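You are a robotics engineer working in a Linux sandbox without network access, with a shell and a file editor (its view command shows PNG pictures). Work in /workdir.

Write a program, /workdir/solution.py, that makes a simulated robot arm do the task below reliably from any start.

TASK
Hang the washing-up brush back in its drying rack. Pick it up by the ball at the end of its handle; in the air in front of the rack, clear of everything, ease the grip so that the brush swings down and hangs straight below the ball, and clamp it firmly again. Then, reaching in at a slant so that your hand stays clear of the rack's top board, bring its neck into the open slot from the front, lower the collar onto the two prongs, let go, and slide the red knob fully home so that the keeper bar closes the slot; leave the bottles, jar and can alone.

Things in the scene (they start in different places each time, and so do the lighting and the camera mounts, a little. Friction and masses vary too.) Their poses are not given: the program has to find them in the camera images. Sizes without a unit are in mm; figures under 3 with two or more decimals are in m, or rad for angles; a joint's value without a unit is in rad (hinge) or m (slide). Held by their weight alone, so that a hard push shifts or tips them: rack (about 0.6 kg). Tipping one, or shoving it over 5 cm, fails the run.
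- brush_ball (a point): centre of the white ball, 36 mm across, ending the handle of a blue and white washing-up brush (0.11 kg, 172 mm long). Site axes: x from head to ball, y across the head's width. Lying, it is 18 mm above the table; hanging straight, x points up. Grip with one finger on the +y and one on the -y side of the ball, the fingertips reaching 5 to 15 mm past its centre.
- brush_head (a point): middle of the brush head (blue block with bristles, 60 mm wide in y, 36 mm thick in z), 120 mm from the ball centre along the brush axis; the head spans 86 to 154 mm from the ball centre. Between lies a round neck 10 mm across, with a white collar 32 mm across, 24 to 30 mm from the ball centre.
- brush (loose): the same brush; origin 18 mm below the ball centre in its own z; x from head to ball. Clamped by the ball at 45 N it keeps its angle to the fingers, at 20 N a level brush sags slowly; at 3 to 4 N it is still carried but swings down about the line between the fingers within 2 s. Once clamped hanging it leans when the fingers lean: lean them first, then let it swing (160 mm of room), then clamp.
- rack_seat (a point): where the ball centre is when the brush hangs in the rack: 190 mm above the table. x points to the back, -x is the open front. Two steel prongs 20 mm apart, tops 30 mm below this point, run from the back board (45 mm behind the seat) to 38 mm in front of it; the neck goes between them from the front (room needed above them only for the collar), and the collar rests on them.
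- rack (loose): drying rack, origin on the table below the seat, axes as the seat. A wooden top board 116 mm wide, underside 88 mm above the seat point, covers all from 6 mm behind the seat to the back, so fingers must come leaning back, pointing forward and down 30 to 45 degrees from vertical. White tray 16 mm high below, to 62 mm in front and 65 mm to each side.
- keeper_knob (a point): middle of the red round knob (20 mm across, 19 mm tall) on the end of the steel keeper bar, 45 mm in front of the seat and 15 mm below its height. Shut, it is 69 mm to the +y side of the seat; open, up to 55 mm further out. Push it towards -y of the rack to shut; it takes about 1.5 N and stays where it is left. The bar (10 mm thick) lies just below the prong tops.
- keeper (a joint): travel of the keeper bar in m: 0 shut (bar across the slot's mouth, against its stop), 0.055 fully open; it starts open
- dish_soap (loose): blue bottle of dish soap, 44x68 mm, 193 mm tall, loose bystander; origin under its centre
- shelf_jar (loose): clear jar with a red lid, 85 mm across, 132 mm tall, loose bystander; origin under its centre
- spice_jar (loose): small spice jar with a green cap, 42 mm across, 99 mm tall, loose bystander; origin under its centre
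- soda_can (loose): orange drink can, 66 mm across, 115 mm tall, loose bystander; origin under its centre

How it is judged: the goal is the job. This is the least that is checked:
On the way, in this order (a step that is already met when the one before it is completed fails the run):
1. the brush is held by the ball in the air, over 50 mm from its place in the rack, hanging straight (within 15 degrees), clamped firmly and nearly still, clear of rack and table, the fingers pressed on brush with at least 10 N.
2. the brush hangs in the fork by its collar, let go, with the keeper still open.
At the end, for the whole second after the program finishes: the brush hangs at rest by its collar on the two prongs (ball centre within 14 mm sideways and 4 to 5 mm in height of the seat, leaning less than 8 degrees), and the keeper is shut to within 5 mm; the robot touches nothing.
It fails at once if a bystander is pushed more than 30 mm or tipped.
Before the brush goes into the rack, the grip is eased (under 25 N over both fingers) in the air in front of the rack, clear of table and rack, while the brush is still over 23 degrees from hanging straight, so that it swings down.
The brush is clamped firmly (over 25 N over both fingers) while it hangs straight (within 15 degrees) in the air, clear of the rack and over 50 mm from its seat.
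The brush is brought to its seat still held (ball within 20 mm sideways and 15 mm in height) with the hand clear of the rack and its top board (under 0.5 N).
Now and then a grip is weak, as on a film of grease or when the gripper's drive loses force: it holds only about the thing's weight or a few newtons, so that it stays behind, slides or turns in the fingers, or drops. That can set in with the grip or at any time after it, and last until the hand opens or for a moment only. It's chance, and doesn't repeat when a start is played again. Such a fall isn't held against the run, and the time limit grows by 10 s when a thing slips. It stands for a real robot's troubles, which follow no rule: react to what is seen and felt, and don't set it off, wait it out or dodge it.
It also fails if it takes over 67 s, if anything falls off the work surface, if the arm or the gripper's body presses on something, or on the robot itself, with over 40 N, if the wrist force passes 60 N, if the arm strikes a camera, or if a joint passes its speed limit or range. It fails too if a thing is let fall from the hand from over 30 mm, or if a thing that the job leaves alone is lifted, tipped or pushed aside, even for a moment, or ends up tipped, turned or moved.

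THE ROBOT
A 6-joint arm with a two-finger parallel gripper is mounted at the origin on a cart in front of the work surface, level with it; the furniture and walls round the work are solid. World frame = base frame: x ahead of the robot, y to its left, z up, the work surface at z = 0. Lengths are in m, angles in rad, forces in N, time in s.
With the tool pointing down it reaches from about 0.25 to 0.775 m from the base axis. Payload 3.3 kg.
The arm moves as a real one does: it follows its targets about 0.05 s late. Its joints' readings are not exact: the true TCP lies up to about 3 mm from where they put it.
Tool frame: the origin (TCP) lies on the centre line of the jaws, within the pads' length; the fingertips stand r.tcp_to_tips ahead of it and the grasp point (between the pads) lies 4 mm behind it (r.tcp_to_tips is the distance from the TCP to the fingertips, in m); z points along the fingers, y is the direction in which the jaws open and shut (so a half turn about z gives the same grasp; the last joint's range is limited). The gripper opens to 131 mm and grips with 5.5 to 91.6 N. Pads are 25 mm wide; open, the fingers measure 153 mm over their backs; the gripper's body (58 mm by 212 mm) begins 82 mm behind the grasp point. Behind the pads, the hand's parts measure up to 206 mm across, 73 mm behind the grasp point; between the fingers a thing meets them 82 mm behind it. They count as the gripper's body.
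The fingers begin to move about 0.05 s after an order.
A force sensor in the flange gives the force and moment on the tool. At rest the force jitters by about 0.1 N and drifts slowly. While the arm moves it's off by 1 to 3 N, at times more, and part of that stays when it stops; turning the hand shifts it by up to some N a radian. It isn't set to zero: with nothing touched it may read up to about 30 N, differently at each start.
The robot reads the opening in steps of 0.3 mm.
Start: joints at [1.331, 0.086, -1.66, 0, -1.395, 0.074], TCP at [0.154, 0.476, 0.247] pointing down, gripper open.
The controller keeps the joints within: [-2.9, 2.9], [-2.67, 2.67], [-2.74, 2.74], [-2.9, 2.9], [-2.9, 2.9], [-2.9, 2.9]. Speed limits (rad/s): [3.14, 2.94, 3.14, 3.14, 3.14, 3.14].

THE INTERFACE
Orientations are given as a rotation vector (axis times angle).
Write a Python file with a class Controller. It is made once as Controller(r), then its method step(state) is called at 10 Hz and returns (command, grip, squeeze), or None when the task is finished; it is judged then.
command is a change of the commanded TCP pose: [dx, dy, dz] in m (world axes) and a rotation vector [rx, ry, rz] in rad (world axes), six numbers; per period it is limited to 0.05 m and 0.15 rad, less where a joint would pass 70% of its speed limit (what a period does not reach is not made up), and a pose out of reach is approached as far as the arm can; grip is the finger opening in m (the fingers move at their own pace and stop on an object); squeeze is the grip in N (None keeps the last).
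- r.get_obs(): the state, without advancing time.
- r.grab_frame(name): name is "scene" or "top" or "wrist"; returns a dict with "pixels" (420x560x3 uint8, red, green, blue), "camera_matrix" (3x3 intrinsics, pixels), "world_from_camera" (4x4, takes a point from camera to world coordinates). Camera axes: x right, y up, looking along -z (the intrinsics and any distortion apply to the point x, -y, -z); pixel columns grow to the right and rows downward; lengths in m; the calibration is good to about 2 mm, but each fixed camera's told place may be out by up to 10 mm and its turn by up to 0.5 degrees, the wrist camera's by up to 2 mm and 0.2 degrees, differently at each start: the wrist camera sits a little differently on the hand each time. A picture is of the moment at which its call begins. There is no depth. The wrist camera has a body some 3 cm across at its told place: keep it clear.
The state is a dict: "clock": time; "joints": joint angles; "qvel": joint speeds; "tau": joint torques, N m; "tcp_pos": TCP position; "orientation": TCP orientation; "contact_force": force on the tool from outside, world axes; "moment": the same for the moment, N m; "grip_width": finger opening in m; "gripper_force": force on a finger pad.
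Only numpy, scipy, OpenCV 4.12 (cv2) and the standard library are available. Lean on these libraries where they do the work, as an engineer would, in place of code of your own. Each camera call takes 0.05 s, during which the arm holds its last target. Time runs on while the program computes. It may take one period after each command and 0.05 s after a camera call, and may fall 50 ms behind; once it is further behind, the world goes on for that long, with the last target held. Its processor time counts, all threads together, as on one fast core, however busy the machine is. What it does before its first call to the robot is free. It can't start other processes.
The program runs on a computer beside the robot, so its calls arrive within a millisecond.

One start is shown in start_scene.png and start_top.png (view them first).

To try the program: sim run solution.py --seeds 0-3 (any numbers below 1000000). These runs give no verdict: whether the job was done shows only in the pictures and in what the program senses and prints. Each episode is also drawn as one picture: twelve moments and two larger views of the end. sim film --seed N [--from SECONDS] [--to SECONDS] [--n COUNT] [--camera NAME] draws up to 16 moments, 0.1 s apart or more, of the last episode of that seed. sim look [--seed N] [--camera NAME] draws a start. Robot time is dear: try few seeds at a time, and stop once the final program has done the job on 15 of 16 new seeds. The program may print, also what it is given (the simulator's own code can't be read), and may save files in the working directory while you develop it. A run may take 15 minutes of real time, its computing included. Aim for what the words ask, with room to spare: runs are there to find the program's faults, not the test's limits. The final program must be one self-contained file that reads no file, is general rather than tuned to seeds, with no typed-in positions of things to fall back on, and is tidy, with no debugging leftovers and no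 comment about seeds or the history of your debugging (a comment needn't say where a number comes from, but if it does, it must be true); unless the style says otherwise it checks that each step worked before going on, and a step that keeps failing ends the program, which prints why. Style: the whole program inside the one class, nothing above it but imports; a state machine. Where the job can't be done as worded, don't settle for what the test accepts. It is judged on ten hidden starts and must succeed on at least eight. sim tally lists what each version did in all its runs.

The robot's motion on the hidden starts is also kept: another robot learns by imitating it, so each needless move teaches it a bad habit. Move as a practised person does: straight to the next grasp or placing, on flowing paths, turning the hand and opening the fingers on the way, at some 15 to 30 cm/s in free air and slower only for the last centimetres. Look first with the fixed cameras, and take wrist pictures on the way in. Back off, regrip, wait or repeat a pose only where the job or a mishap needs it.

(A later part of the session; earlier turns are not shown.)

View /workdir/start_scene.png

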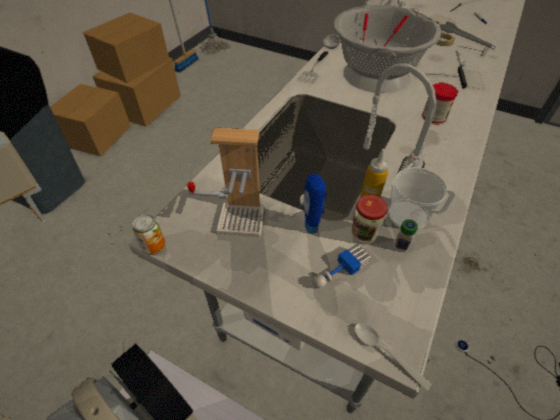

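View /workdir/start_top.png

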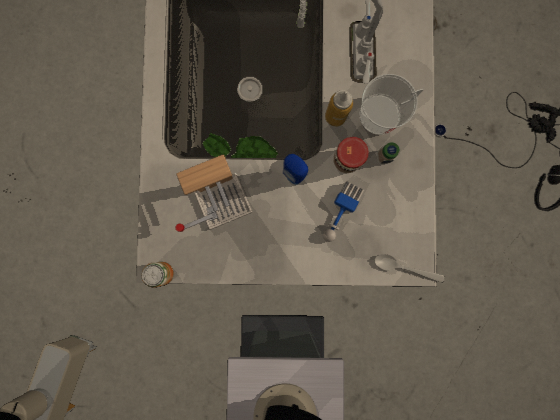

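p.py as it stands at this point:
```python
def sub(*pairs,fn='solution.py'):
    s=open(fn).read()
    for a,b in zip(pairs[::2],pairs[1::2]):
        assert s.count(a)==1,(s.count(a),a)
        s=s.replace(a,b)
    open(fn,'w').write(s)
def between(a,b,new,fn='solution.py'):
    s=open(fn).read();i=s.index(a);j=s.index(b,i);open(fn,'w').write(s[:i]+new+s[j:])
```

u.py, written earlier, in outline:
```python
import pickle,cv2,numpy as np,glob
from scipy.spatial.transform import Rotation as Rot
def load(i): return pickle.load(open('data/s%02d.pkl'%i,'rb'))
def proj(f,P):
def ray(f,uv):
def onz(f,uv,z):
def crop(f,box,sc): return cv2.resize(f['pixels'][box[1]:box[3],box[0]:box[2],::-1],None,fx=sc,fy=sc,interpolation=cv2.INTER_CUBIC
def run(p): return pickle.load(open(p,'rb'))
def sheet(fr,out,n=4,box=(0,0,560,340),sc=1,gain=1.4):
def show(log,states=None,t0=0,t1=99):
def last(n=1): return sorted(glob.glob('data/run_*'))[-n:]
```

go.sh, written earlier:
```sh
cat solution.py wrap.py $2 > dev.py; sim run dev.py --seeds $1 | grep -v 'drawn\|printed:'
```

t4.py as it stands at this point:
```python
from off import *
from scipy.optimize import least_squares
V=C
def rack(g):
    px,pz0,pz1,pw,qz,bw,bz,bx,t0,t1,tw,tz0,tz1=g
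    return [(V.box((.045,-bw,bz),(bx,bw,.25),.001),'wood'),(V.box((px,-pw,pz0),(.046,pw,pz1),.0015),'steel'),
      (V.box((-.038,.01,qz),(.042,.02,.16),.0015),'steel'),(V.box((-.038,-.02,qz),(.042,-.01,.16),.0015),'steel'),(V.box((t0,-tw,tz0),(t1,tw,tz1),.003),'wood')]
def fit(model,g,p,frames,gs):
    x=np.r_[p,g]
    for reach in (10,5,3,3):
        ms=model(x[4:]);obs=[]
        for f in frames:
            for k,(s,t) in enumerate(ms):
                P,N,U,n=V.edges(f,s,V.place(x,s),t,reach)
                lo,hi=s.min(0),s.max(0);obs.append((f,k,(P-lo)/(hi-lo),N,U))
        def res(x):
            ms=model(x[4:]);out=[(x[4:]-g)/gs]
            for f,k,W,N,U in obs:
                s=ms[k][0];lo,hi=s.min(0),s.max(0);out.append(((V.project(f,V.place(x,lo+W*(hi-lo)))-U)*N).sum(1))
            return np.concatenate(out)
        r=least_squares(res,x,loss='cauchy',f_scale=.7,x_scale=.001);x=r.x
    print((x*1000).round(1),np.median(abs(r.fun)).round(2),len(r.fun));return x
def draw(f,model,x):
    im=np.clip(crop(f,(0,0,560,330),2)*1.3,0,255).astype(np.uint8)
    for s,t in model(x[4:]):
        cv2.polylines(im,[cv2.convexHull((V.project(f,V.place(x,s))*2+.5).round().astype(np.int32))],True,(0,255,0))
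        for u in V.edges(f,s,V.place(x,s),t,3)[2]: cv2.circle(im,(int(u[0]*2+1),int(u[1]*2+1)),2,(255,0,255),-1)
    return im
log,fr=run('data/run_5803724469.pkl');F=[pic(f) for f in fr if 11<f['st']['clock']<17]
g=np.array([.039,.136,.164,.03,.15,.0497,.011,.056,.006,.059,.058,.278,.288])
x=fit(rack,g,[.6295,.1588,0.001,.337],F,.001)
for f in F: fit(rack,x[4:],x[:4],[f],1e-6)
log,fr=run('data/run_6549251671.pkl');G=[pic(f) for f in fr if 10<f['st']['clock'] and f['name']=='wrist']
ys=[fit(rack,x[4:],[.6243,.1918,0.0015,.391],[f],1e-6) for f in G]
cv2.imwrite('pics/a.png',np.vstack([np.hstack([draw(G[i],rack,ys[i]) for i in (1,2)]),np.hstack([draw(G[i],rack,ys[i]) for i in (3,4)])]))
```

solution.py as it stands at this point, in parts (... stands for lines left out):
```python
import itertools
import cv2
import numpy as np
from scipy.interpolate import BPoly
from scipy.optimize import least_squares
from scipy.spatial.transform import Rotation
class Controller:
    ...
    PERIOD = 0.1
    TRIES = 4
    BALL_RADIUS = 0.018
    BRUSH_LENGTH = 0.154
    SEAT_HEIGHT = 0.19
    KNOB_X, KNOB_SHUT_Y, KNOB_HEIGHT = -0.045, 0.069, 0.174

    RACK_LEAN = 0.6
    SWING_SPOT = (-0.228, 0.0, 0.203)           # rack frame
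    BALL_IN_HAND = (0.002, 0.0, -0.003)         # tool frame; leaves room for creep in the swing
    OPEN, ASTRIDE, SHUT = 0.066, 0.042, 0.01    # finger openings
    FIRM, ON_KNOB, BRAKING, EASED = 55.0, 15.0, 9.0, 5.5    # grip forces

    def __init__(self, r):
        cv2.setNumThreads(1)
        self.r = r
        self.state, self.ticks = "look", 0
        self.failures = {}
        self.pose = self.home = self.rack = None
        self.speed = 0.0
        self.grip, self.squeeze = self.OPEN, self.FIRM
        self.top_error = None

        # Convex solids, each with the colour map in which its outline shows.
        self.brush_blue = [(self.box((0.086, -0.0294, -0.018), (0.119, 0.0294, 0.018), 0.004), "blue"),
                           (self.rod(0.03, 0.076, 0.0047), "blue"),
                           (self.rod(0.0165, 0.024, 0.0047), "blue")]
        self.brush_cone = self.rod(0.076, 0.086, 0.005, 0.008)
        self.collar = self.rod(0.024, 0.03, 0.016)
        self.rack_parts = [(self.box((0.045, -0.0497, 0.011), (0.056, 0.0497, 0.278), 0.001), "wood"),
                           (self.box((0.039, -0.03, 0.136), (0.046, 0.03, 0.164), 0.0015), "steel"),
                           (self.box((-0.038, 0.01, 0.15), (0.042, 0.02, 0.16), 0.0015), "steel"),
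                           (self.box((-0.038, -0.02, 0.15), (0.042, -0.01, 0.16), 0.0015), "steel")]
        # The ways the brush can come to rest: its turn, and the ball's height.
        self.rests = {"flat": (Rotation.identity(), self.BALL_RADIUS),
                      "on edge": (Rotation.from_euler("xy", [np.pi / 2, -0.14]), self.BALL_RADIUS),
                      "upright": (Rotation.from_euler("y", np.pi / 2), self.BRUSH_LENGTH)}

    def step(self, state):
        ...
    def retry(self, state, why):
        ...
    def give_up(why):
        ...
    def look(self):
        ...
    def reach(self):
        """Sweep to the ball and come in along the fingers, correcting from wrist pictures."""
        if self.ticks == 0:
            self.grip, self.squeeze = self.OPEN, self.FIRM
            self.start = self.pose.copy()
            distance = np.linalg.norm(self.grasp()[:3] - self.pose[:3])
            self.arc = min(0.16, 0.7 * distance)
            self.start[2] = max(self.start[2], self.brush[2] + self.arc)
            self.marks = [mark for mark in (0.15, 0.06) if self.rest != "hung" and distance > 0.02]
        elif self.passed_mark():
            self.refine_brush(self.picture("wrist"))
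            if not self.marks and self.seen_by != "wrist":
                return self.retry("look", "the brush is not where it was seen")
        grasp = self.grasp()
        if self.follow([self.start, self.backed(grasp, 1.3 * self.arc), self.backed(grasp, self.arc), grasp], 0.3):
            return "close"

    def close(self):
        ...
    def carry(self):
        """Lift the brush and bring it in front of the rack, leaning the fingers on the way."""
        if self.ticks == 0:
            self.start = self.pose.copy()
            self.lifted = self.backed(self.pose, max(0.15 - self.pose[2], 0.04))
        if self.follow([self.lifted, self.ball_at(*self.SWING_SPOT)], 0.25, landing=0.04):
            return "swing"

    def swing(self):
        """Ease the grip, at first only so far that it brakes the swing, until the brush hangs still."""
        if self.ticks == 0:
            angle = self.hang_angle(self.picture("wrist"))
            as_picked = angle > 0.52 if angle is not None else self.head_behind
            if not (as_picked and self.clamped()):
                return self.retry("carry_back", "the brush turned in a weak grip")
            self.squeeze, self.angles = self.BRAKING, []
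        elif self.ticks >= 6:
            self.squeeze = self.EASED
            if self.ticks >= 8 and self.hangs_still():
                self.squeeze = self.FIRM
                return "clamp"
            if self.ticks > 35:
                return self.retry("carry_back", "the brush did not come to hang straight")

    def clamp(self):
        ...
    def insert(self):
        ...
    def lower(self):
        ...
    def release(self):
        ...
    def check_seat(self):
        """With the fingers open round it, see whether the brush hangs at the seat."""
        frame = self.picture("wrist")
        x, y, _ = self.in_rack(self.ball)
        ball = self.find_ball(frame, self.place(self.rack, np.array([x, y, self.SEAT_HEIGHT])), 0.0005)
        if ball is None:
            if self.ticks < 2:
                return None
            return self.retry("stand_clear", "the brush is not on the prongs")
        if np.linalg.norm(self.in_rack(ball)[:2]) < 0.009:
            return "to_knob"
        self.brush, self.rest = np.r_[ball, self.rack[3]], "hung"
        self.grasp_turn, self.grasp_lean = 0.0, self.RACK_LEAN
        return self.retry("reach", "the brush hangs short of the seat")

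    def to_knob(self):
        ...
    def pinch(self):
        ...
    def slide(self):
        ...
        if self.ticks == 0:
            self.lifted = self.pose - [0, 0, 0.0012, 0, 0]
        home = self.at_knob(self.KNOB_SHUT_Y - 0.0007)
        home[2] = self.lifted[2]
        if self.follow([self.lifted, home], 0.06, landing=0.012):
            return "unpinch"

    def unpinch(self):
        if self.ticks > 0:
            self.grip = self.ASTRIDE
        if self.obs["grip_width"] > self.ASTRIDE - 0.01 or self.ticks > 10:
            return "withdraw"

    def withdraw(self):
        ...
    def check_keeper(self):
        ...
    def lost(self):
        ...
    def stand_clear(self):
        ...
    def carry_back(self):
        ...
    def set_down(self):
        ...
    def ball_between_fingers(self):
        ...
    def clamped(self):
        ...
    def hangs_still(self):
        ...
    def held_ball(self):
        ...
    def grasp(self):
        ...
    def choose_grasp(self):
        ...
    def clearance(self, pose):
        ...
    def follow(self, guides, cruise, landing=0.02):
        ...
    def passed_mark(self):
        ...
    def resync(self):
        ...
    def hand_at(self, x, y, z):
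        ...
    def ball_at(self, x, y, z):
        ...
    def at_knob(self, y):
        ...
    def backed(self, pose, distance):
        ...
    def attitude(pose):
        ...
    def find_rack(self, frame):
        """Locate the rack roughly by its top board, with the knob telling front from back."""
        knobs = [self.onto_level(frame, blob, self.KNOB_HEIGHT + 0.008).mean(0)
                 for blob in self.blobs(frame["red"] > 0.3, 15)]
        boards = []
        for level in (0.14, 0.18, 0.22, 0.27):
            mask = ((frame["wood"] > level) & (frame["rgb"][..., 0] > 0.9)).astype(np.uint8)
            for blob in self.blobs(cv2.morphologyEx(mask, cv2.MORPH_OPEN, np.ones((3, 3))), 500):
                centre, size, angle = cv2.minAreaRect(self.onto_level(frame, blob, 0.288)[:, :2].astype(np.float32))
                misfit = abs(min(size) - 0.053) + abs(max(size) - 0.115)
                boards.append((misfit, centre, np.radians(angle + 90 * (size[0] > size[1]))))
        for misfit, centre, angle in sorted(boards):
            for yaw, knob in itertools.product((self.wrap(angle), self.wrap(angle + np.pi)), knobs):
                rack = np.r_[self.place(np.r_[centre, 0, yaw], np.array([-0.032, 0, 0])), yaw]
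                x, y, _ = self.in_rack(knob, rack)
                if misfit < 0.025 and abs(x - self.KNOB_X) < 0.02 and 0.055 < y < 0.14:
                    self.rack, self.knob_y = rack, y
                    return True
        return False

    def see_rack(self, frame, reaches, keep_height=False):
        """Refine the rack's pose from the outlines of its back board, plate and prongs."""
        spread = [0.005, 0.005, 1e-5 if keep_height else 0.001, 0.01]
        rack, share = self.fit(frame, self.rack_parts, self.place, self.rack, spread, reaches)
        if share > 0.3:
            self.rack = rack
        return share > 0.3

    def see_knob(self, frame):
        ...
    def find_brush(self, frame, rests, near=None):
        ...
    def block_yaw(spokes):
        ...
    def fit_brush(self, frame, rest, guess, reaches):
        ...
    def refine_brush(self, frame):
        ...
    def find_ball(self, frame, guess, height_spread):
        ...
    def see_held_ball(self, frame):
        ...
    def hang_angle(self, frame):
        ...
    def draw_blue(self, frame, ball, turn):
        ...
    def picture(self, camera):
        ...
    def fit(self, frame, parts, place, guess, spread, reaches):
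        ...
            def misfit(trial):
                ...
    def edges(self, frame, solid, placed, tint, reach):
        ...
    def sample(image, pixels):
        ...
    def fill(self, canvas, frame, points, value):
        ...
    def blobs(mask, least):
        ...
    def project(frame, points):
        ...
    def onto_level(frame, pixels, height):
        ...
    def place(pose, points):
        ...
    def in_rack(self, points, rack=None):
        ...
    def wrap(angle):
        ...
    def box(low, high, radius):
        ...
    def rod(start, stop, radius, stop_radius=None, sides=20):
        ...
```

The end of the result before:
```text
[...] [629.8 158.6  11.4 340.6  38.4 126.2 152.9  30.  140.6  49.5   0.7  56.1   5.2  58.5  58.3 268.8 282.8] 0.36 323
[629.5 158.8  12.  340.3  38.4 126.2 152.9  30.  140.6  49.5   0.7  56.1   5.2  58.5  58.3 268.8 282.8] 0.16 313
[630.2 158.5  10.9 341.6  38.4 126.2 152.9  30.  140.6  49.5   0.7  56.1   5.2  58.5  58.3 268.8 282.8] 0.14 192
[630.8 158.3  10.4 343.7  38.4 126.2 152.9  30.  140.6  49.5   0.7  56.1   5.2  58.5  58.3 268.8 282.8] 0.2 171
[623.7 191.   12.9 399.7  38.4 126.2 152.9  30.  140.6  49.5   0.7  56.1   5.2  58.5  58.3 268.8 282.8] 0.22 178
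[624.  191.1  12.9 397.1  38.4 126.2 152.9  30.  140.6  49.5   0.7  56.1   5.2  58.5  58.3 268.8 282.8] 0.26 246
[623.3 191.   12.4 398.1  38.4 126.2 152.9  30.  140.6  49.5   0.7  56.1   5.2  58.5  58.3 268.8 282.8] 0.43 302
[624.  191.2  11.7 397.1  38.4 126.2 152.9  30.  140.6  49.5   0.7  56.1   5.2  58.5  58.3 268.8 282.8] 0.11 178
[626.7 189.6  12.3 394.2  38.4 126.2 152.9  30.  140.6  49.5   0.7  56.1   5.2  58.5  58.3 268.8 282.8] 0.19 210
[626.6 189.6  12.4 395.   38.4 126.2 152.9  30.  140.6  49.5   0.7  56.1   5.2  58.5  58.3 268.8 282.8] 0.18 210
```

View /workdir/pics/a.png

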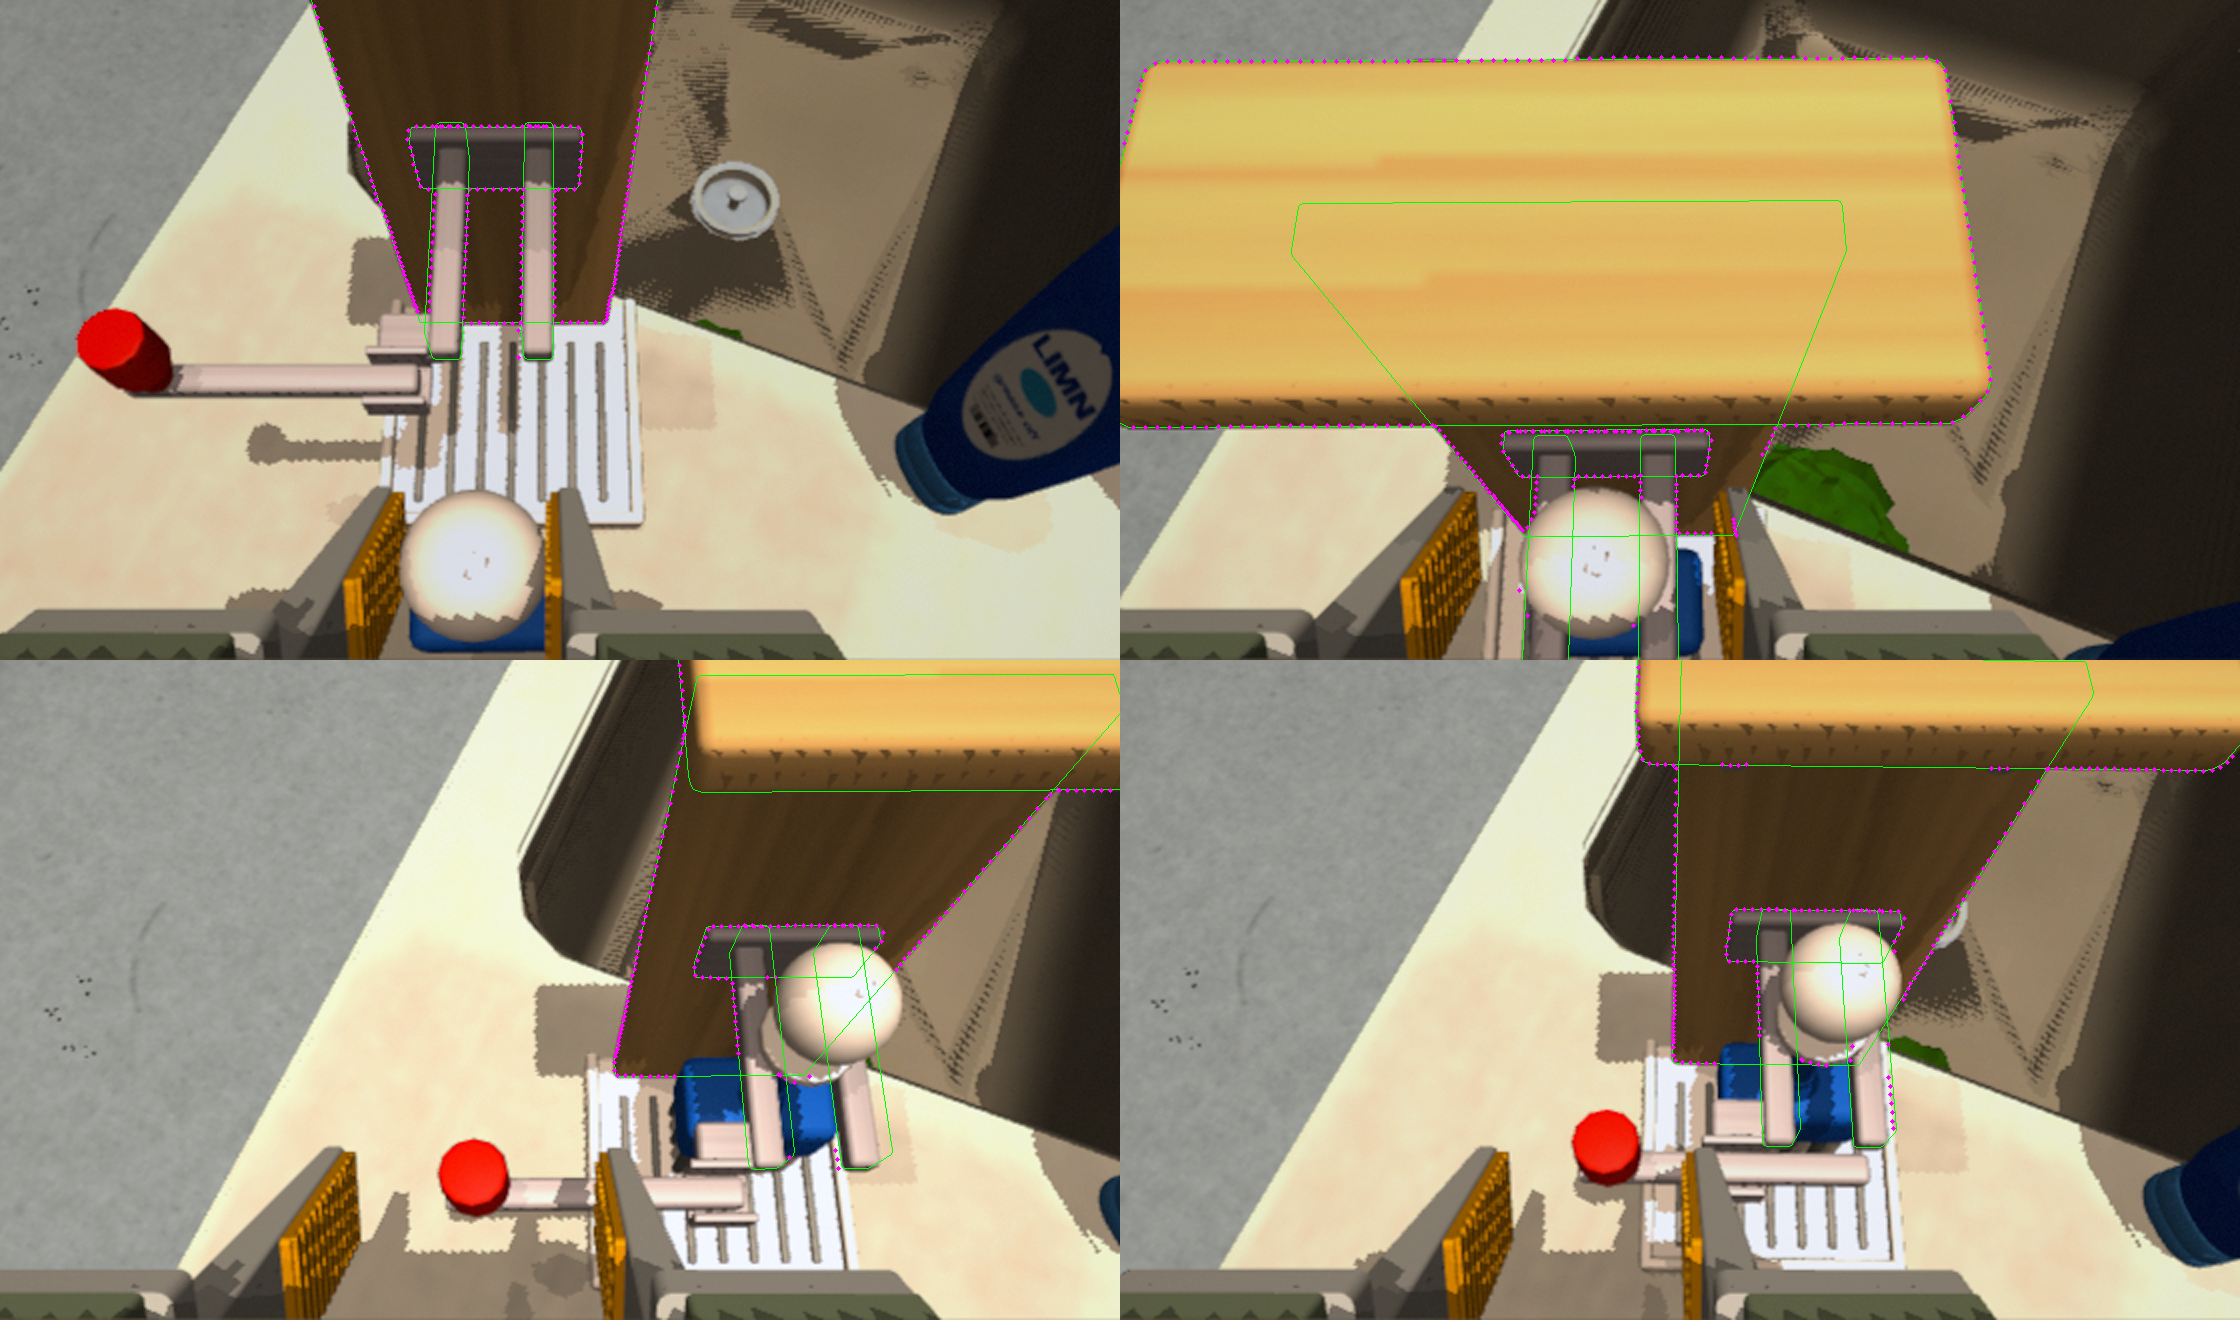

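```bash
cd /workdir; python3 - <<'E'
from p import *
between('        self.rack_parts = [','                           (self.box((-0.038, 0.01','''        self.rack_parts = [(self.box((0.045, -0.0495, 0.0105), (0.056, 0.0495, 0.278), 0.001), "wood"),
                           (self.box((0.0055, -0.058, 0.278), (0.0585, 0.058, 0.292), 0.003), "wood"),
                           (self.box((0.0385, -0.03, 0.1357), (0.046, 0.03, 0.163), 0.0015), "steel"),
''')
between('''        if self.ticks == 0:
            self.lifted = self.pose - [0, 0, 0.0012''','    def unpinch','''        if self.ticks == 0:
            self.unloaded, self.press = self.obs["contact_force"][2], 0.0002
            self.goal = self.pose.copy()
            travel = self.in_rack(self.obs["tcp_pos"])[1] - self.held[1] - self.KNOB_SHUT_Y + 0.0007
            self.goal[:3] = self.place(np.r_[self.pose[:3], self.rack[3]], np.array([0, -travel, 0]))
        load = self.obs["contact_force"][2] - self.unloaded
        self.press = np.clip(self.press + 3e-5 * (3 - load), -0.001, 0.001)
        arrived = self.follow([self.goal], 0.06, landing=0.012)
        self.pose[2] = self.goal[2] - self.press
        if arrived:
            return "unpinch"

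''')
sub('blob, 0.288)','blob, 0.29)','of its back board, plate and prongs','of its boards, plate and prongs',
'''        x, y, _ = self.in_rack(self.ball)
        ball''','''        self.see_rack(frame, (12, 5, 3), keep_height=True)
        x, y, _ = self.in_rack(self.ball)
        ball''','55.0, 15.0, 9.0, 5.5','55.0, 12.0, 9.5, 5.5','elif self.ticks >= 6:','elif self.ticks >= 10:','if self.ticks >= 8 and self.hangs','if self.ticks >= 12 and self.hangs','if self.ticks > 35:','if self.ticks > 40:')
E
cat >> u.py <<'E'
def ends(ps,out='pics/a.png'):
    fs=[]
    for p in ps:
        log,fr=run(p);fs.append(dict(fr[-1],state=p[-10:-4]))
    sheet(fs,out,4,sc=.85)
E
sh go.sh 6-9; python3 - <<'E'
from u import *
for p in last(4):
    log,fr=run(p);print(p);notes(log);show(log,('slide','unpinch'))
ends(last(4))
E
```

View /workdir/pics/a.png

```text
seed 6: ran (30.6 s)
  peaks (forces smoothed over 0.04 s; joint_speed as a share of its limit): {'wrist_N': 10.61, 'joint_speed': 0.3}
    11.8 s: the brush did not come to hang straight
    28.6 s: the knob is not seen
    28.8 s: the knob is not seen
    28.9 s: the knob is not seen
    Stopped: the knob is not seen (4 times)
    data/run_6763118246.pkl look@0.0 reach@0.1 close@4.0 carry@4.3 swing@6.2 carry_back@11.9 set_down@13.6 lost@15.4 look@16.1 reach@16.3 close@16.9 carry@17.3 swing@18.9 clamp@20.6 insert@20.9 lower@23.2 release@23.9 check_seat@24.2 to_knob@24.4 pinch@26.1 slide@26.4 unpinch@27.6 withdraw@28.1 check_keeper@28.6 maxcpu 0.180
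seed 7: ran (23.1 s)
  peaks (forces smoothed over 0.04 s; joint_speed as a share of its limit): {'wrist_N': 8.92, 'joint_speed': 0.29}
    18.9 s: the keeper is not fully home
    The brush hangs in the rack and the keeper is shut.
    data/run_6734498954.pkl look@0.0 reach@0.1 close@4.2 carry@4.5 swing@6.8 clamp@11.2 insert@11.5 lower@13.8 release@14.3 check_seat@14.6 to_knob@14.8 pinch@16.5 slide@16.8 unpinch@17.9 withdraw@18.3 check_keeper@18.9 to_knob@19.1 pinch@20.0 slide@20.3 unpinch@20.6 withdraw@21.0 check_keeper@21.6 maxcpu 0.137
seed 8: ran (20.9 s)
  peaks (forces smoothed over 0.04 s; joint_speed as a share of its limit): {'wrist_N': 3.45, 'joint_speed': 0.26}
    5.0 s: the brush slipped out of the fingers
    18.9 s: the knob is not seen
    19.1 s: the knob is not seen
    19.2 s: the knob is not seen
    Stopped: the knob is not seen (4 times)
    data/run_6734841263.pkl look@0.0 reach@0.1 close@4.2 carry@4.7 lost@5.0 look@5.8 reach@5.9 close@6.7 carry@7.1 swing@9.3 clamp@11.0 insert@11.3 lower@13.7 release@14.2 check_seat@14.6 to_knob@14.7 pinch@16.4 slide@16.8 unpinch@17.9 withdraw@18.4 check_keeper@18.9 maxcpu 0.122
seed 9: ran (26.2 s)
  peaks (forces smoothed over 0.04 s; joint_speed as a share of its limit): {'wrist_N': 3.27, 'joint_speed': 0.52}
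    16.4 s: the keeper is not fully home
    19.3 s: the keeper is not fully home
    22.0 s: the keeper is not fully home
    The brush hangs in the rack and the keeper is shut.
    data/run_6747479512.pkl look@0.0 reach@0.1 close@4.2 carry@4.5 swing@6.7 clamp@8.3 insert@8.7 lower@11.0 release@11.7 check_seat@12.0 to_knob@12.2 pinch@13.9 slide@14.2 unpinch@15.4 withdraw@15.8 check_keeper@16.4 to_knob@16.6 pinch@17.5 slide@17.8 unpinch@18.3 withdraw@18.7 check_keeper@19.3 to_knob@19.4 pinch@20.4 slide@20.7 unpinch@21.0 withdraw@21.4 check_keeper@22.0 to_knob@22.1 pinch@23.1 slide@23.4 unpinch@23.7 withdraw@24.1 check_keeper@24.7 maxcpu 0.100
4 run
data/run_6734498954.pkl
2.95 reach brush flat wrist [ 502.3 -178.4   21.1  302.5]
3.30 reach brush flat wrist [ 502.1 -178.6   21.5  301.5]
6.75 swing ang 126 [-1.7 -2.3  4. ]
8.00 swing ang -24 [-1.2 -1.1 -0.3]
8.15 swing ang -24 [-1.2 -1.  -0.3]
8.30 swing ang -24 [-1.2 -1.1 -0.3]
8.45 swing ang -24 [-1.2 -1.  -0.4]
8.60 swing ang -24 [-1.2 -1.1 -0.3]
8.75 swing ang -24 [-1.2 -1.  -0.3]
8.90 swing ang -24 [-1.2 -1.1 -0.3]
9.05 swing ang -24 [-1.2 -1.  -0.3]
9.20 swing ang -24 [-1.2 -1.  -0.3]
9.35 swing ang -24 [-1.2 -1.  -0.3]
9.50 swing ang -24 [-1.2 -1.  -0.4]
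9.65 swing ang -24 [-1.2 -1.1 -0.3]
9.80 swing ang 4 [-5.3 -1.   4.3]
9.95 swing ang 2 [-5.5 -1.   4.3]
10.10 swing ang -24 [-5.4 -1.   4.4]
10.25 swing ang 3 [-5.5 -1.   4.5]
10.40 swing ang 3 [-5.6 -1.   4.5]
10.55 swing ang -24 [-5.5 -1.   4.5]
10.70 swing ang 3 [-5.5 -1.   4.5]
10.85 swing ang 3 [-5.5 -1.   4.6]
11.00 swing ang 4 [-5.5 -1.   4.6]
11.35 clamp ang 4 [-5.5 -1.   4.7]
12.00 insert rack True [611.4 201.4   3.6 379.1]
12.00 insert knob True [ 110.8 -115.4]
12.45 insert rack True [612.3 201.6   2.7 374.3]
12.45 insert knob True [ 111.3 -115.1]
14.60 check_seat rack True [611.7 200.9   3.7 382.8]
14.60 check_seat ball True [  3.1   0.2 190.2]
15.75 to_knob rack True [611.7 201.1   3.7 390.5]
15.75 to_knob knob True [111.1  -8.2]
18.90 check_keeper rack True [613.8 198.7   3.7 401.4]
18.90 check_keeper knob True [72.2 -1.6]
19.35 to_knob rack True [613.9 198.8   3.7 401.7]
19.35 to_knob knob True [72.2  1. ]
21.60 check_keeper rack True [614.8 197.9   3.7 405.8]
21.60 check_keeper knob True [69.8 -1.7]
21.60 check_keeper ball True [  3.1   0.3 189.8]
16.80 slide   [529.7 286.2 183. ] [  1.2 -11.1   0.7] [-0.432  0.706 -0.213] w 19.5 f 12.0 q 12.0 cpu 0.000
16.90 slide   [531.  284.1 183. ] [ -0.5 -10.6   1.6] [-0.198  0.951 -0.037] w 19.5 f 12.0 q 12.0 cpu 0.000
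17.00 slide   [533.8 279.5 182.9] [ -1.9 -11.7  10.1] [ 0.041  0.283 -0.069] w 19.5 f 12.0 q 12.0 cpu 0.000
17.10 slide   [536.4 273.7 182.9] [ -1.2 -10.6   9.2] [ 0.013  0.361 -0.096] w 19.5 f 12.0 q 12.0 cpu 0.000
17.20 slide   [538.7 267.9 182.9] [ -0.1 -10.3   8.9] [ 0.014  0.381 -0.085] w 19.5 f 12.0 q 12.0 cpu 0.001
17.30 slide   [540.8 262.4 182.9] [ -0.6 -10.4   9.6] [ 0.025  0.336 -0.088] w 19.5 f 12.0 q 12.0 cpu 0.000
17.40 slide   [542.7 257.7 183. ] [ -0.5 -10.7   7. ] [-0.003  0.333 -0.09 ] w 19.5 f 12.0 q 12.0 cpu 0.000
17.50 slide   [544.1 254.1 183. ] [  0.2 -10.9   5.3] [-0.015  0.334 -0.113] w 19.5 f 12.0 q 12.0 cpu 0.000
17.60 slide   [545.1 251.3 183. ] [ 1.3 -9.6  5.6] [ 0.022  0.258 -0.088] w 19.5 f 12.0 q 12.0 cpu 0.000
17.70 slide   [545.6 249.3 183.1] [  0.7 -10.7   0.6] [-0.27   0.869 -0.06 ] w 19.5 f 12.0 q 12.0 cpu 0.000
17.80 slide   [546.1 247.8 183.2] [ 0.5 -9.9 -0.6] [-0.337  1.006  0.015] w 19.5 f 12.0 q 12.0 cpu 0.000
17.90 unpinch [546.4 247.  183.5] [ 1.6 -9.6 -1.2] [-0.349  0.959 -0.036] w 19.5 f 12.0 q 12.0 cpu 0.000
18.00 unpinch [546.4 246.9 183.7] [  2.1 -10.5  -1.6] [-0.513  0.949 -0.129] w 19.5 f 12.0 q 12.0 cpu 0.000
18.10 unpinch [546.5 247.  184. ] [  1.  -11.    0.9] [-0.42   0.699 -0.205] w 24.6 f 0.0 q 12.0 cpu 0.000
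18.20 unpinch [546.6 247.  184.4] [  1.3 -11.2   1.5] [-0.41   0.638 -0.202] w 39.1 f 0.0 q 12.0 cpu 0.000
20.30 slide   [546.4 247.3 183.1] [  2.4 -10.9   2.2] [-0.376  0.58  -0.225] w 19.5 f 12.0 q 12.0 cpu 0.001
20.40 slide   [546.8 246.3 183.1] [ -0.3 -10.    2.6] [-0.2    0.885 -0.056] w 19.5 f 12.0 q 12.0 cpu 0.000
20.50 slide   [547.8 244.5 183.1] [  0.2 -10.5   3.4] [-0.146  0.709 -0.04 ] w 19.5 f 12.0 q 12.0 cpu 0.001
20.60 unpinch [548.2 243.8 183.1] [  0.6 -10.2   3.6] [-0.112  0.706  0.014] w 19.5 f 12.0 q 12.0 cpu 0.000
20.70 unpinch [548.2 243.8 183.1] [  0.6 -10.4   3.6] [-0.184  0.631 -0.033] w 19.5 f 12.0 q 12.0 cpu 0.000
20.80 unpinch [548.1 243.8 183.1] [  2.2 -10.8   2.6] [-0.376  0.603 -0.197] w 24.6 f 0.0 q 12.0 cpu 0.000
20.90 unpinch [548.1 243.8 183. ] [  1.6 -10.7   2.3] [-0.386  0.594 -0.213] w 39.1 f 0.0 q 12.0 cpu 0.000
data/run_6734841263.pkl
2.95 reach brush flat wrist [ 465.1 -127.1   17.9 -394.5]
3.30 reach brush flat wrist [ 464.1 -126.1   20.7 -393.9]
6.00 reach brush flat wrist [ 462.9 -125.8   21.7 -394.8]
6.15 reach brush flat wrist [ 463.1 -125.9   21.8 -394.5]
9.30 swing ang 116 [ 2.  -1.1 -2.7]
10.55 swing ang 0 [-0.3 -0.9 -1.3]
10.70 swing ang 2 [-3.8 -1.1  2.6]
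10.85 swing ang 0 [-3.8 -1.1  2.5]
11.20 clamp ang 0 [-3.8 -1.1  2.5]
11.85 insert rack True [597.3 210.6   3.7 540. ]
11.85 insert knob True [ 119.7 -125.8]
12.30 insert rack True [597.6 211.    3.4 540.7]
12.30 insert knob True [ 120.3 -123. ]
14.55 check_seat rack True [596.4 210.5   3.4 547.3]
14.55 check_seat ball True [  1.3  -0.3 189.8]
15.80 to_knob rack True [596.4 210.8   3.4 555.3]
15.80 to_knob knob True [120.   -4.4]
18.95 check_keeper rack False [596.4 210.8   3.4 555.3]
19.10 check_keeper rack False [596.4 210.8   3.4 555.3]
19.25 check_keeper rack False [596.4 210.8   3.4 555.3]
19.40 check_keeper rack False [596.4 210.8   3.4 555.3]
16.75 slide   [496.7 289.5 182.5] [-3.   4.1  5.3] [-0.218  0.898  0.106] w 19.5 f 12.0 q 12.0 cpu 0.000
16.85 slide   [497.9 287.6 182.5] [-3.9  4.1  4.1] [-0.224  1.086  0.159] w 19.5 f 12.0 q 12.0 cpu 0.000
16.95 slide   [501.1 282.9 183. ] [-2.9  4.9  3.9] [-0.246  1.08   0.177] w 19.5 f 12.0 q 12.0 cpu 0.001
17.05 slide   [505.  277.5 183.5] [-2.1  4.8  4.1] [-0.29   1.058  0.139] w 19.5 f 12.0 q 12.0 cpu 0.000
17.15 slide   [508.7 272.3 183.4] [-3.   4.8  3.3] [-0.299  1.075  0.13 ] w 19.5 f 12.0 q 12.0 cpu 0.000
17.25 slide   [512.1 267.3 183.3] [-2.1  4.1  4.3] [-0.278  1.042  0.144] w 19.5 f 12.0 q 12.0 cpu 0.001
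17.35 slide   [514.9 262.  182.8] [-1.9  5.3  3.3] [-0.294  1.016  0.152] w 19.5 f 12.0 q 12.0 cpu 0.000
17.45 slide   [517.6 257.3 182.6] [-3.2  4.2  4.3] [-0.289  0.973  0.153] w 19.5 f 12.0 q 12.0 cpu 0.001
17.55 slide   [519.9 253.5 182.6] [-3.3  4.2  4.6] [-0.255  0.961  0.162] w 19.5 f 12.0 q 12.0 cpu 0.001
17.65 slide   [521.5 250.7 182.5] [-3.4  4.1  5.6] [-0.213  0.922  0.179] w 19.5 f 12.0 q 12.0 cpu 0.000
17.75 slide   [522.8 248.5 182.5] [-3.3  4.7  3.9] [-0.187  0.882  0.174] w 19.5 f 12.0 q 12.0 cpu 0.000
17.85 slide   [523.9 246.8 182.6] [-2.3  4.4  5.1] [-0.142  0.838  0.187] w 19.5 f 12.0 q 12.0 cpu 0.000
17.95 unpinch [524.6 245.6 182.5] [-2.4  4.   5.5] [-0.11   0.783  0.172] w 19.5 f 12.0 q 12.0 cpu 0.000
18.05 unpinch [524.9 245.2 182.5] [-2.1  4.7  5.8] [-0.112  0.753  0.165] w 19.5 f 12.0 q 12.0 cpu 0.000
18.15 unpinch [524.8 245.2 182.5] [-2.   3.9  5.5] [-0.344  0.703 -0.051] w 24.6 f 0.0 q 12.0 cpu 0.000
18.25 unpinch [524.8 245.2 182.5] [-2.   3.6  5.2] [-0.352  0.717 -0.057] w 39.1 f 0.0 q 12.0 cpu 0.000
data/run_6747479512.pkl
2.85 reach brush flat wrist [ 507.3  -77.7   18.  -474. ]
3.30 reach brush flat wrist [ 505.7  -76.4   21.8 -473. ]
6.65 swing ang 116 [-0.7  0.   1.1]
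7.90 swing ang 6 [-2.1  0.4  0.3]
8.05 swing ang 4 [-2.1  0.4  0.3]
8.20 swing ang 4 [-2.1  0.4  0.2]
8.55 clamp ang 6 [-2.1  0.4  0.5]
9.20 insert rack True [625.7 132.4   4.8 543.3]
9.20 insert knob True [ 123.4 -127.9]
9.65 insert rack True [626.1 132.7   4.5 543.7]
9.65 insert knob True [ 123.1 -124.3]
12.00 check_seat rack True [624.7 132.1   4.  548.1]
12.00 check_seat ball True [  0.3  -0.8 189.9]
13.25 to_knob rack True [625.7 132.7   4.  552.9]
13.25 to_knob knob True [118.1  -0. ]
16.40 check_keeper rack True [633.  123.2   4.  554.6]
16.40 check_keeper knob True [80.4 -0.2]
16.85 to_knob rack True [632.9 123.2   4.  557.4]
16.85 to_knob knob True [80.5 -2.2]
19.30 check_keeper rack True [637.2 119.4   4.  566. ]
19.30 check_keeper knob True [74. -0.]
19.75 to_knob rack True [637.2 119.3   4.  568.9]
19.75 to_knob knob True [74.2 -1.6]
22.00 check_keeper rack True [640.1 117.3   4.  578.1]
22.00 check_keeper knob True [72.4 -0.6]
22.45 to_knob rack True [640.1 117.3   4.  579.6]
22.45 to_knob knob True [72.5 -1.6]
24.70 check_keeper rack True [642.2 116.1   4.  587.3]
24.70 check_keeper knob True [71.5 -0.9]
24.70 check_keeper ball True [  0.6  -1.1 189.9]
14.20 slide   [527.  210.4 183.5] [-5.8 -5.7 -7.4] [-0.489  0.349  0.03 ] w 19.5 f 12.0 q 12.0 cpu 0.000
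14.30 slide   [528.2 209.  184. ] [-8.3 -3.7 -9.6] [-0.332  0.92   0.32 ] w 19.5 f 12.0 q 12.0 cpu 0.001
14.40 slide   [532.2 204.4 184.9] [-6.4 -5.1 -8.6] [-0.299  0.915  0.337] w 19.5 f 12.0 q 12.0 cpu 0.000
14.50 slide   [535.6 198.7 184.6] [-7.4 -4.2 -9.7] [-0.302  0.888  0.323] w 19.5 f 12.0 q 12.0 cpu 0.001
14.60 slide   [538.5 193.2 183.9] [-6.7 -4.2 -9. ] [-0.313  0.812  0.349] w 19.5 f 12.0 q 12.0 cpu 0.001
14.70 slide   [541.5 188.  183.6] [-6.7 -3.9 -8.3] [-0.294  0.765  0.374] w 19.5 f 12.0 q 12.0 cpu 0.000
14.80 slide   [544.6 183.  183.6] [-7.6 -3.4 -8.9] [-0.235  0.676  0.359] w 19.5 f 12.0 q 12.0 cpu 0.000
14.90 slide   [547.3 178.6 183.5] [-6.8 -3.6 -6.1] [-0.22   0.648  0.348] w 19.5 f 12.0 q 12.0 cpu 0.001
15.00 slide   [549.4 175.3 183.5] [-6.3 -2.8 -6.4] [-0.168  0.548  0.348] w 19.5 f 12.0 q 12.0 cpu 0.001
15.10 slide   [550.9 172.8 183.5] [-6.3 -2.  -7.5] [-0.106  0.446  0.345] w 19.5 f 12.0 q 12.0 cpu 0.001
15.20 slide   [552.1 170.9 183.5] [-6.6 -3.1 -6.2] [-0.078  0.401  0.342] w 19.5 f 12.0 q 12.0 cpu 0.001
15.30 slide   [553.  169.3 183.5] [-6.2 -3.1 -7.2] [-0.073  0.331  0.357] w 19.5 f 12.0 q 12.0 cpu 0.000
15.40 unpinch [553.6 168.4 183.5] [-6.3 -3.3 -6.1] [-0.033  0.276  0.345] w 19.5 f 12.0 q 12.0 cpu 0.000
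15.50 unpinch [553.7 168.3 183.5] [-6.  -3.1 -6.1] [-0.015  0.208  0.323] w 19.5 f 12.0 q 12.0 cpu 0.000
15.60 unpinch [553.4 168.3 183.4] [-6.5 -4.1 -7.1] [-0.421  0.457  0.112] w 24.6 f 0.0 q 12.0 cpu 0.000
15.70 unpinch [553.3 168.3 183.3] [-6.7 -4.6 -7.7] [-0.41   0.475  0.106] w 39.1 f 0.0 q 12.0 cpu 0.000
17.80 slide   [553.9 168.7 183.7] [-6.1 -5.2 -6.5] [-0.469  0.401  0.064] w 19.5 f 12.0 q 12.0 cpu 0.001
17.90 slide   [554.4 168.8 184. ] [-9.6 -4.3 -7.7] [-0.333  0.94   0.288] w 19.5 f 12.0 q 12.0 cpu 0.000
18.00 slide   [557.1 166.7 184.8] [-7.  -4.4 -8.2] [-0.343  0.892  0.325] w 19.5 f 12.0 q 12.0 cpu 0.000
18.10 slide   [558.9 163.5 184.5] [-8.2 -4.1 -9.6] [-0.345  0.843  0.322] w 19.5 f 12.0 q 12.0 cpu 0.000
18.20 slide   [559.7 160.9 183.8] [-7.8 -3.6 -8.7] [-0.323  0.815  0.358] w 19.5 f 12.0 q 12.0 cpu 0.000
18.30 unpinch [560.7 159.2 183.7] [-6.7 -3.3 -8.2] [-0.238  0.63   0.362] w 19.5 f 12.0 q 12.0 cpu 0.000
18.40 unpinch [561.  158.5 183.7] [-6.2 -3.7 -8.1] [-0.175  0.535  0.368] w 19.5 f 12.0 q 12.0 cpu 0.000
18.50 unpinch [561.  158.4 183.7] [-6.5 -4.8 -8. ] [-0.417  0.475  0.109] w 24.6 f 0.0 q 12.0 cpu 0.000
18.60 unpinch [560.9 158.5 183.6] [-6.2 -4.6 -7.8] [-0.42   0.473  0.104] w 39.1 f 0.0 q 12.0 cpu 0.000
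20.70 slide   [561.  158.6 183.6] [-6.3 -6.1 -6.8] [-0.483  0.399  0.076] w 19.5 f 12.0 q 12.0 cpu 0.000
20.80 slide   [561.2 159.  183.9] [-6.8 -5.4 -9.8] [-0.638  0.762  0.068] w 19.5 f 12.0 q 12.0 cpu 0.000
20.90 slide   [562.8 158.2 184.5] [-7.6 -4.6 -7.7] [-0.354  0.849  0.289] w 19.5 f 12.0 q 12.0 cpu 0.000
21.00 unpinch [564.4 156.1 184.5] [-7.5 -4.7 -9.5] [-0.328  0.826  0.325] w 19.5 f 12.0 q 12.0 cpu 0.000
21.10 unpinch [565.  154.6 184. ] [-7.3 -4.  -9.6] [-0.342  0.8    0.333] w 19.5 f 12.0 q 12.0 cpu 0.000
21.20 unpinch [564.9 154.1 183.9] [-6.8 -4.5 -8.9] [-0.425  0.482  0.115] w 24.6 f 0.0 q 12.0 cpu 0.000
21.30 unpinch [565.  153.8 184. ] [-6.8 -4.4 -8.1] [-0.436  0.458  0.104] w 39.1 f 0.0 q 12.0 cpu 0.000
23.40 slide   [564.5 154.4 183.7] [-5.9 -4.8 -7.1] [-0.488  0.37   0.032] w 19.5 f 12.0 q 12.0 cpu 0.000
23.50 slide   [564.6 154.7 183.9] [ -5.7  -5.2 -10.4] [-0.672  0.725  0.036] w 19.5 f 12.0 q 12.0 cpu 0.000
23.60 slide   [565.9 154.3 184.3] [-8.5 -4.8 -7.8] [-0.369  0.828  0.268] w 19.5 f 12.0 q 12.0 cpu 0.000
23.70 unpinch [567.  152.9 184.3] [-7.5 -4.6 -8.7] [-0.35   0.799  0.314] w 19.5 f 12.0 q 12.0 cpu 0.000
23.80 unpinch [567.3 151.9 184. ] [-7.7 -4.2 -9.4] [-0.361  0.814  0.314] w 19.5 f 12.0 q 12.0 cpu 0.000
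23.90 unpinch [567.5 151.4 184.1] [-6.7 -5.  -7.3] [-0.429  0.512  0.128] w 24.6 f 0.0 q 12.0 cpu 0.000
24.00 unpinch [567.7 151.1 184.2] [-6.6 -5.5 -7.6] [-0.433  0.483  0.118] w 39.1 f 0.0 q 12.0 cpu 0.000
data/run_6763118246.pkl
2.75 reach brush flat wrist [483.3 -98.5  21.7 184. ]
3.10 reach brush flat wrist [482.9 -98.8  22.6 183.2]
6.15 swing ang 116 [-1.4 -0.4  1.6]
7.40 swing ang 6 [-2.5  0.   0.8]
7.55 swing ang 6 [-2.4  0.   0.7]
7.70 swing ang 6 [-2.4  0.   0.6]
7.85 swing ang 6 [-2.4  0.   0.5]
8.00 swing ang 6 [-2.4  0.   0.5]
8.15 swing ang 6 [-2.4  0.1  0.5]
8.30 swing ang 6 [-2.3  0.   0.5]
8.45 swing ang 6 [-2.3  0.1  0.5]
8.60 swing ang 6 [-2.3  0.   0.4]
8.75 swing ang 6 [-2.3  0.1  0.4]
8.90 swing ang 6 [-2.3  0.1  0.4]
9.05 swing ang 6 [-2.3  0.1  0.4]
9.20 swing ang 6 [-2.3  0.1  0.4]
9.35 swing ang 6 [-2.3  0.1  0.4]
9.50 swing ang 6 [-2.3  0.1  0.4]
9.65 swing ang 6 [-2.3  0.   0.4]
9.80 swing ang 6 [-2.3  0.   0.4]
9.95 swing ang 6 [-2.3  0.1  0.4]
10.10 swing ang 6 [-2.3  0.1  0.4]
10.25 swing ang 6 [-2.3  0.1  0.4]
10.40 swing ang 6 [-2.3  0.   0.4]
10.55 swing ang 6 [-2.3  0.1  0.4]
10.70 swing ang 6 [-2.3  0.   0.4]
10.85 swing ang 6 [-2.3  0.1  0.4]
11.00 swing ang 6 [-2.3  0.1  0.4]
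11.15 swing ang 6 [-2.3  0.1  0.4]
11.30 swing ang 6 [-2.3  0.1  0.4]
11.45 swing ang 6 [-2.3  0.1  0.4]
11.60 swing ang 6 [-2.3  0.1  0.4]
11.75 swing ang 6 [-2.3  0.1  0.4]
13.70 set_down ang -20 [-2.4  0.   0.3]
13.85 set_down ang 3 [-2.1  0.1  0.1]
14.00 set_down ang 7 [-2.   0.1 -0. ]
14.15 set_down ang 0 [-2.   0.1 -0.1]
14.30 set_down ang 3 [-1.9  0.1 -0.1]
14.45 set_down ang 2 [-1.9  0.1 -0.2]
18.90 swing ang 36 [ 1.6  0.1 -4.2]
20.15 swing ang 0 [ 1.3  0.3 -4.5]
20.30 swing ang 0 [ 1.2  0.2 -4.5]
20.45 swing ang 0 [ 1.2  0.3 -4.5]
20.80 clamp ang 0 [ 1.2  0.3 -4.5]
21.45 insert rack True [607.  138.7   5.2 426.5]
21.45 insert knob True [ 121.6 -122.1]
21.90 insert rack True [607.4 138.6   5.2 425.6]
21.90 insert knob True [ 121.9 -122. ]
24.25 check_seat rack True [607.6 138.4   4.5 427.9]
24.25 check_seat ball True [  0.4   0.2 190. ]
25.50 to_knob rack True [607.8 138.8   4.5 431.3]
25.50 to_knob knob True [122.1  -4.3]
28.65 check_keeper rack False [607.8 138.8   4.5 431.3]
28.80 check_keeper rack False [607.8 138.8   4.5 431.3]
28.95 check_keeper rack False [607.8 138.8   4.5 431.3]
29.10 check_keeper rack False [607.8 138.8   4.5 431.3]
26.45 slide   [517.3 231.8 184. ] [-2.8 10.7  2.7] [-0.052  0.763  0.011] w 19.5 f 12.0 q 12.0 cpu 0.000
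26.55 slide   [517.9 230.8 184.1] [-5.3 11.9  3. ] [0.142 1.137 0.179] w 19.5 f 12.0 q 12.0 cpu 0.000
26.65 slide   [520.  226.5 184.3] [-3.9 12.9  1.1] [0.153 1.121 0.266] w 19.5 f 12.0 q 12.0 cpu 0.000
26.75 slide   [523.3 220.4 185. ] [-3.  12.7  1.8] [0.122 1.062 0.221] w 19.5 f 12.0 q 12.0 cpu 0.000
26.85 slide   [526.4 214.2 185. ] [-4.7 11.6  2.8] [0.09  1.111 0.175] w 19.5 f 12.0 q 12.0 cpu 0.000
26.95 slide   [529.3 208.5 184.8] [-2.4 11.9  0.4] [0.067 1.074 0.219] w 19.5 f 12.0 q 12.0 cpu 0.001
27.05 slide   [532.2 202.9 184.8] [-3.1 12.   2.2] [0.071 1.06  0.175] w 19.5 f 12.0 q 12.0 cpu 0.000
27.15 slide   [534.3 197.5 184.4] [-2.2 13.   1.8] [0.055 1.008 0.229] w 19.5 f 12.0 q 12.0 cpu 0.000
27.25 slide   [536.1 193.  184.1] [-3.9 12.3  3. ] [0.086 1.004 0.216] w 19.5 f 12.0 q 12.0 cpu 0.000
27.35 slide   [537.5 189.8 184.1] [-4.  10.7  2.9] [0.081 0.999 0.19 ] w 19.5 f 12.0 q 12.0 cpu 0.002
27.45 slide   [538.5 187.3 184. ] [-3.8 12.3  2.3] [0.153 0.957 0.241] w 19.5 f 12.0 q 12.0 cpu 0.000
27.55 slide   [539.4 185.3 184.1] [-3.8 13.1  3.1] [0.184 0.913 0.25 ] w 19.5 f 12.0 q 12.0 cpu 0.000
27.65 unpinch [540.1 183.8 184. ] [-3.1 12.1  3.2] [0.172 0.873 0.243] w 19.5 f 12.0 q 12.0 cpu 0.000
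27.75 unpinch [540.4 183.1 184. ] [-4.7 12.2  3.6] [0.202 0.86  0.229] w 19.5 f 12.0 q 12.0 cpu 0.000
27.85 unpinch [540.4 183.1 184. ] [-4.2 11.3  3.3] [0.012 0.772 0.012] w 24.3 f 0.0 q 12.0 cpu 0.000
27.95 unpinch [540.4 183.1 184. ] [-3.8 10.9  3.4] [0.019 0.786 0.02 ] w 39.1 f 0.0 q 12.0 cpu 0.000
```

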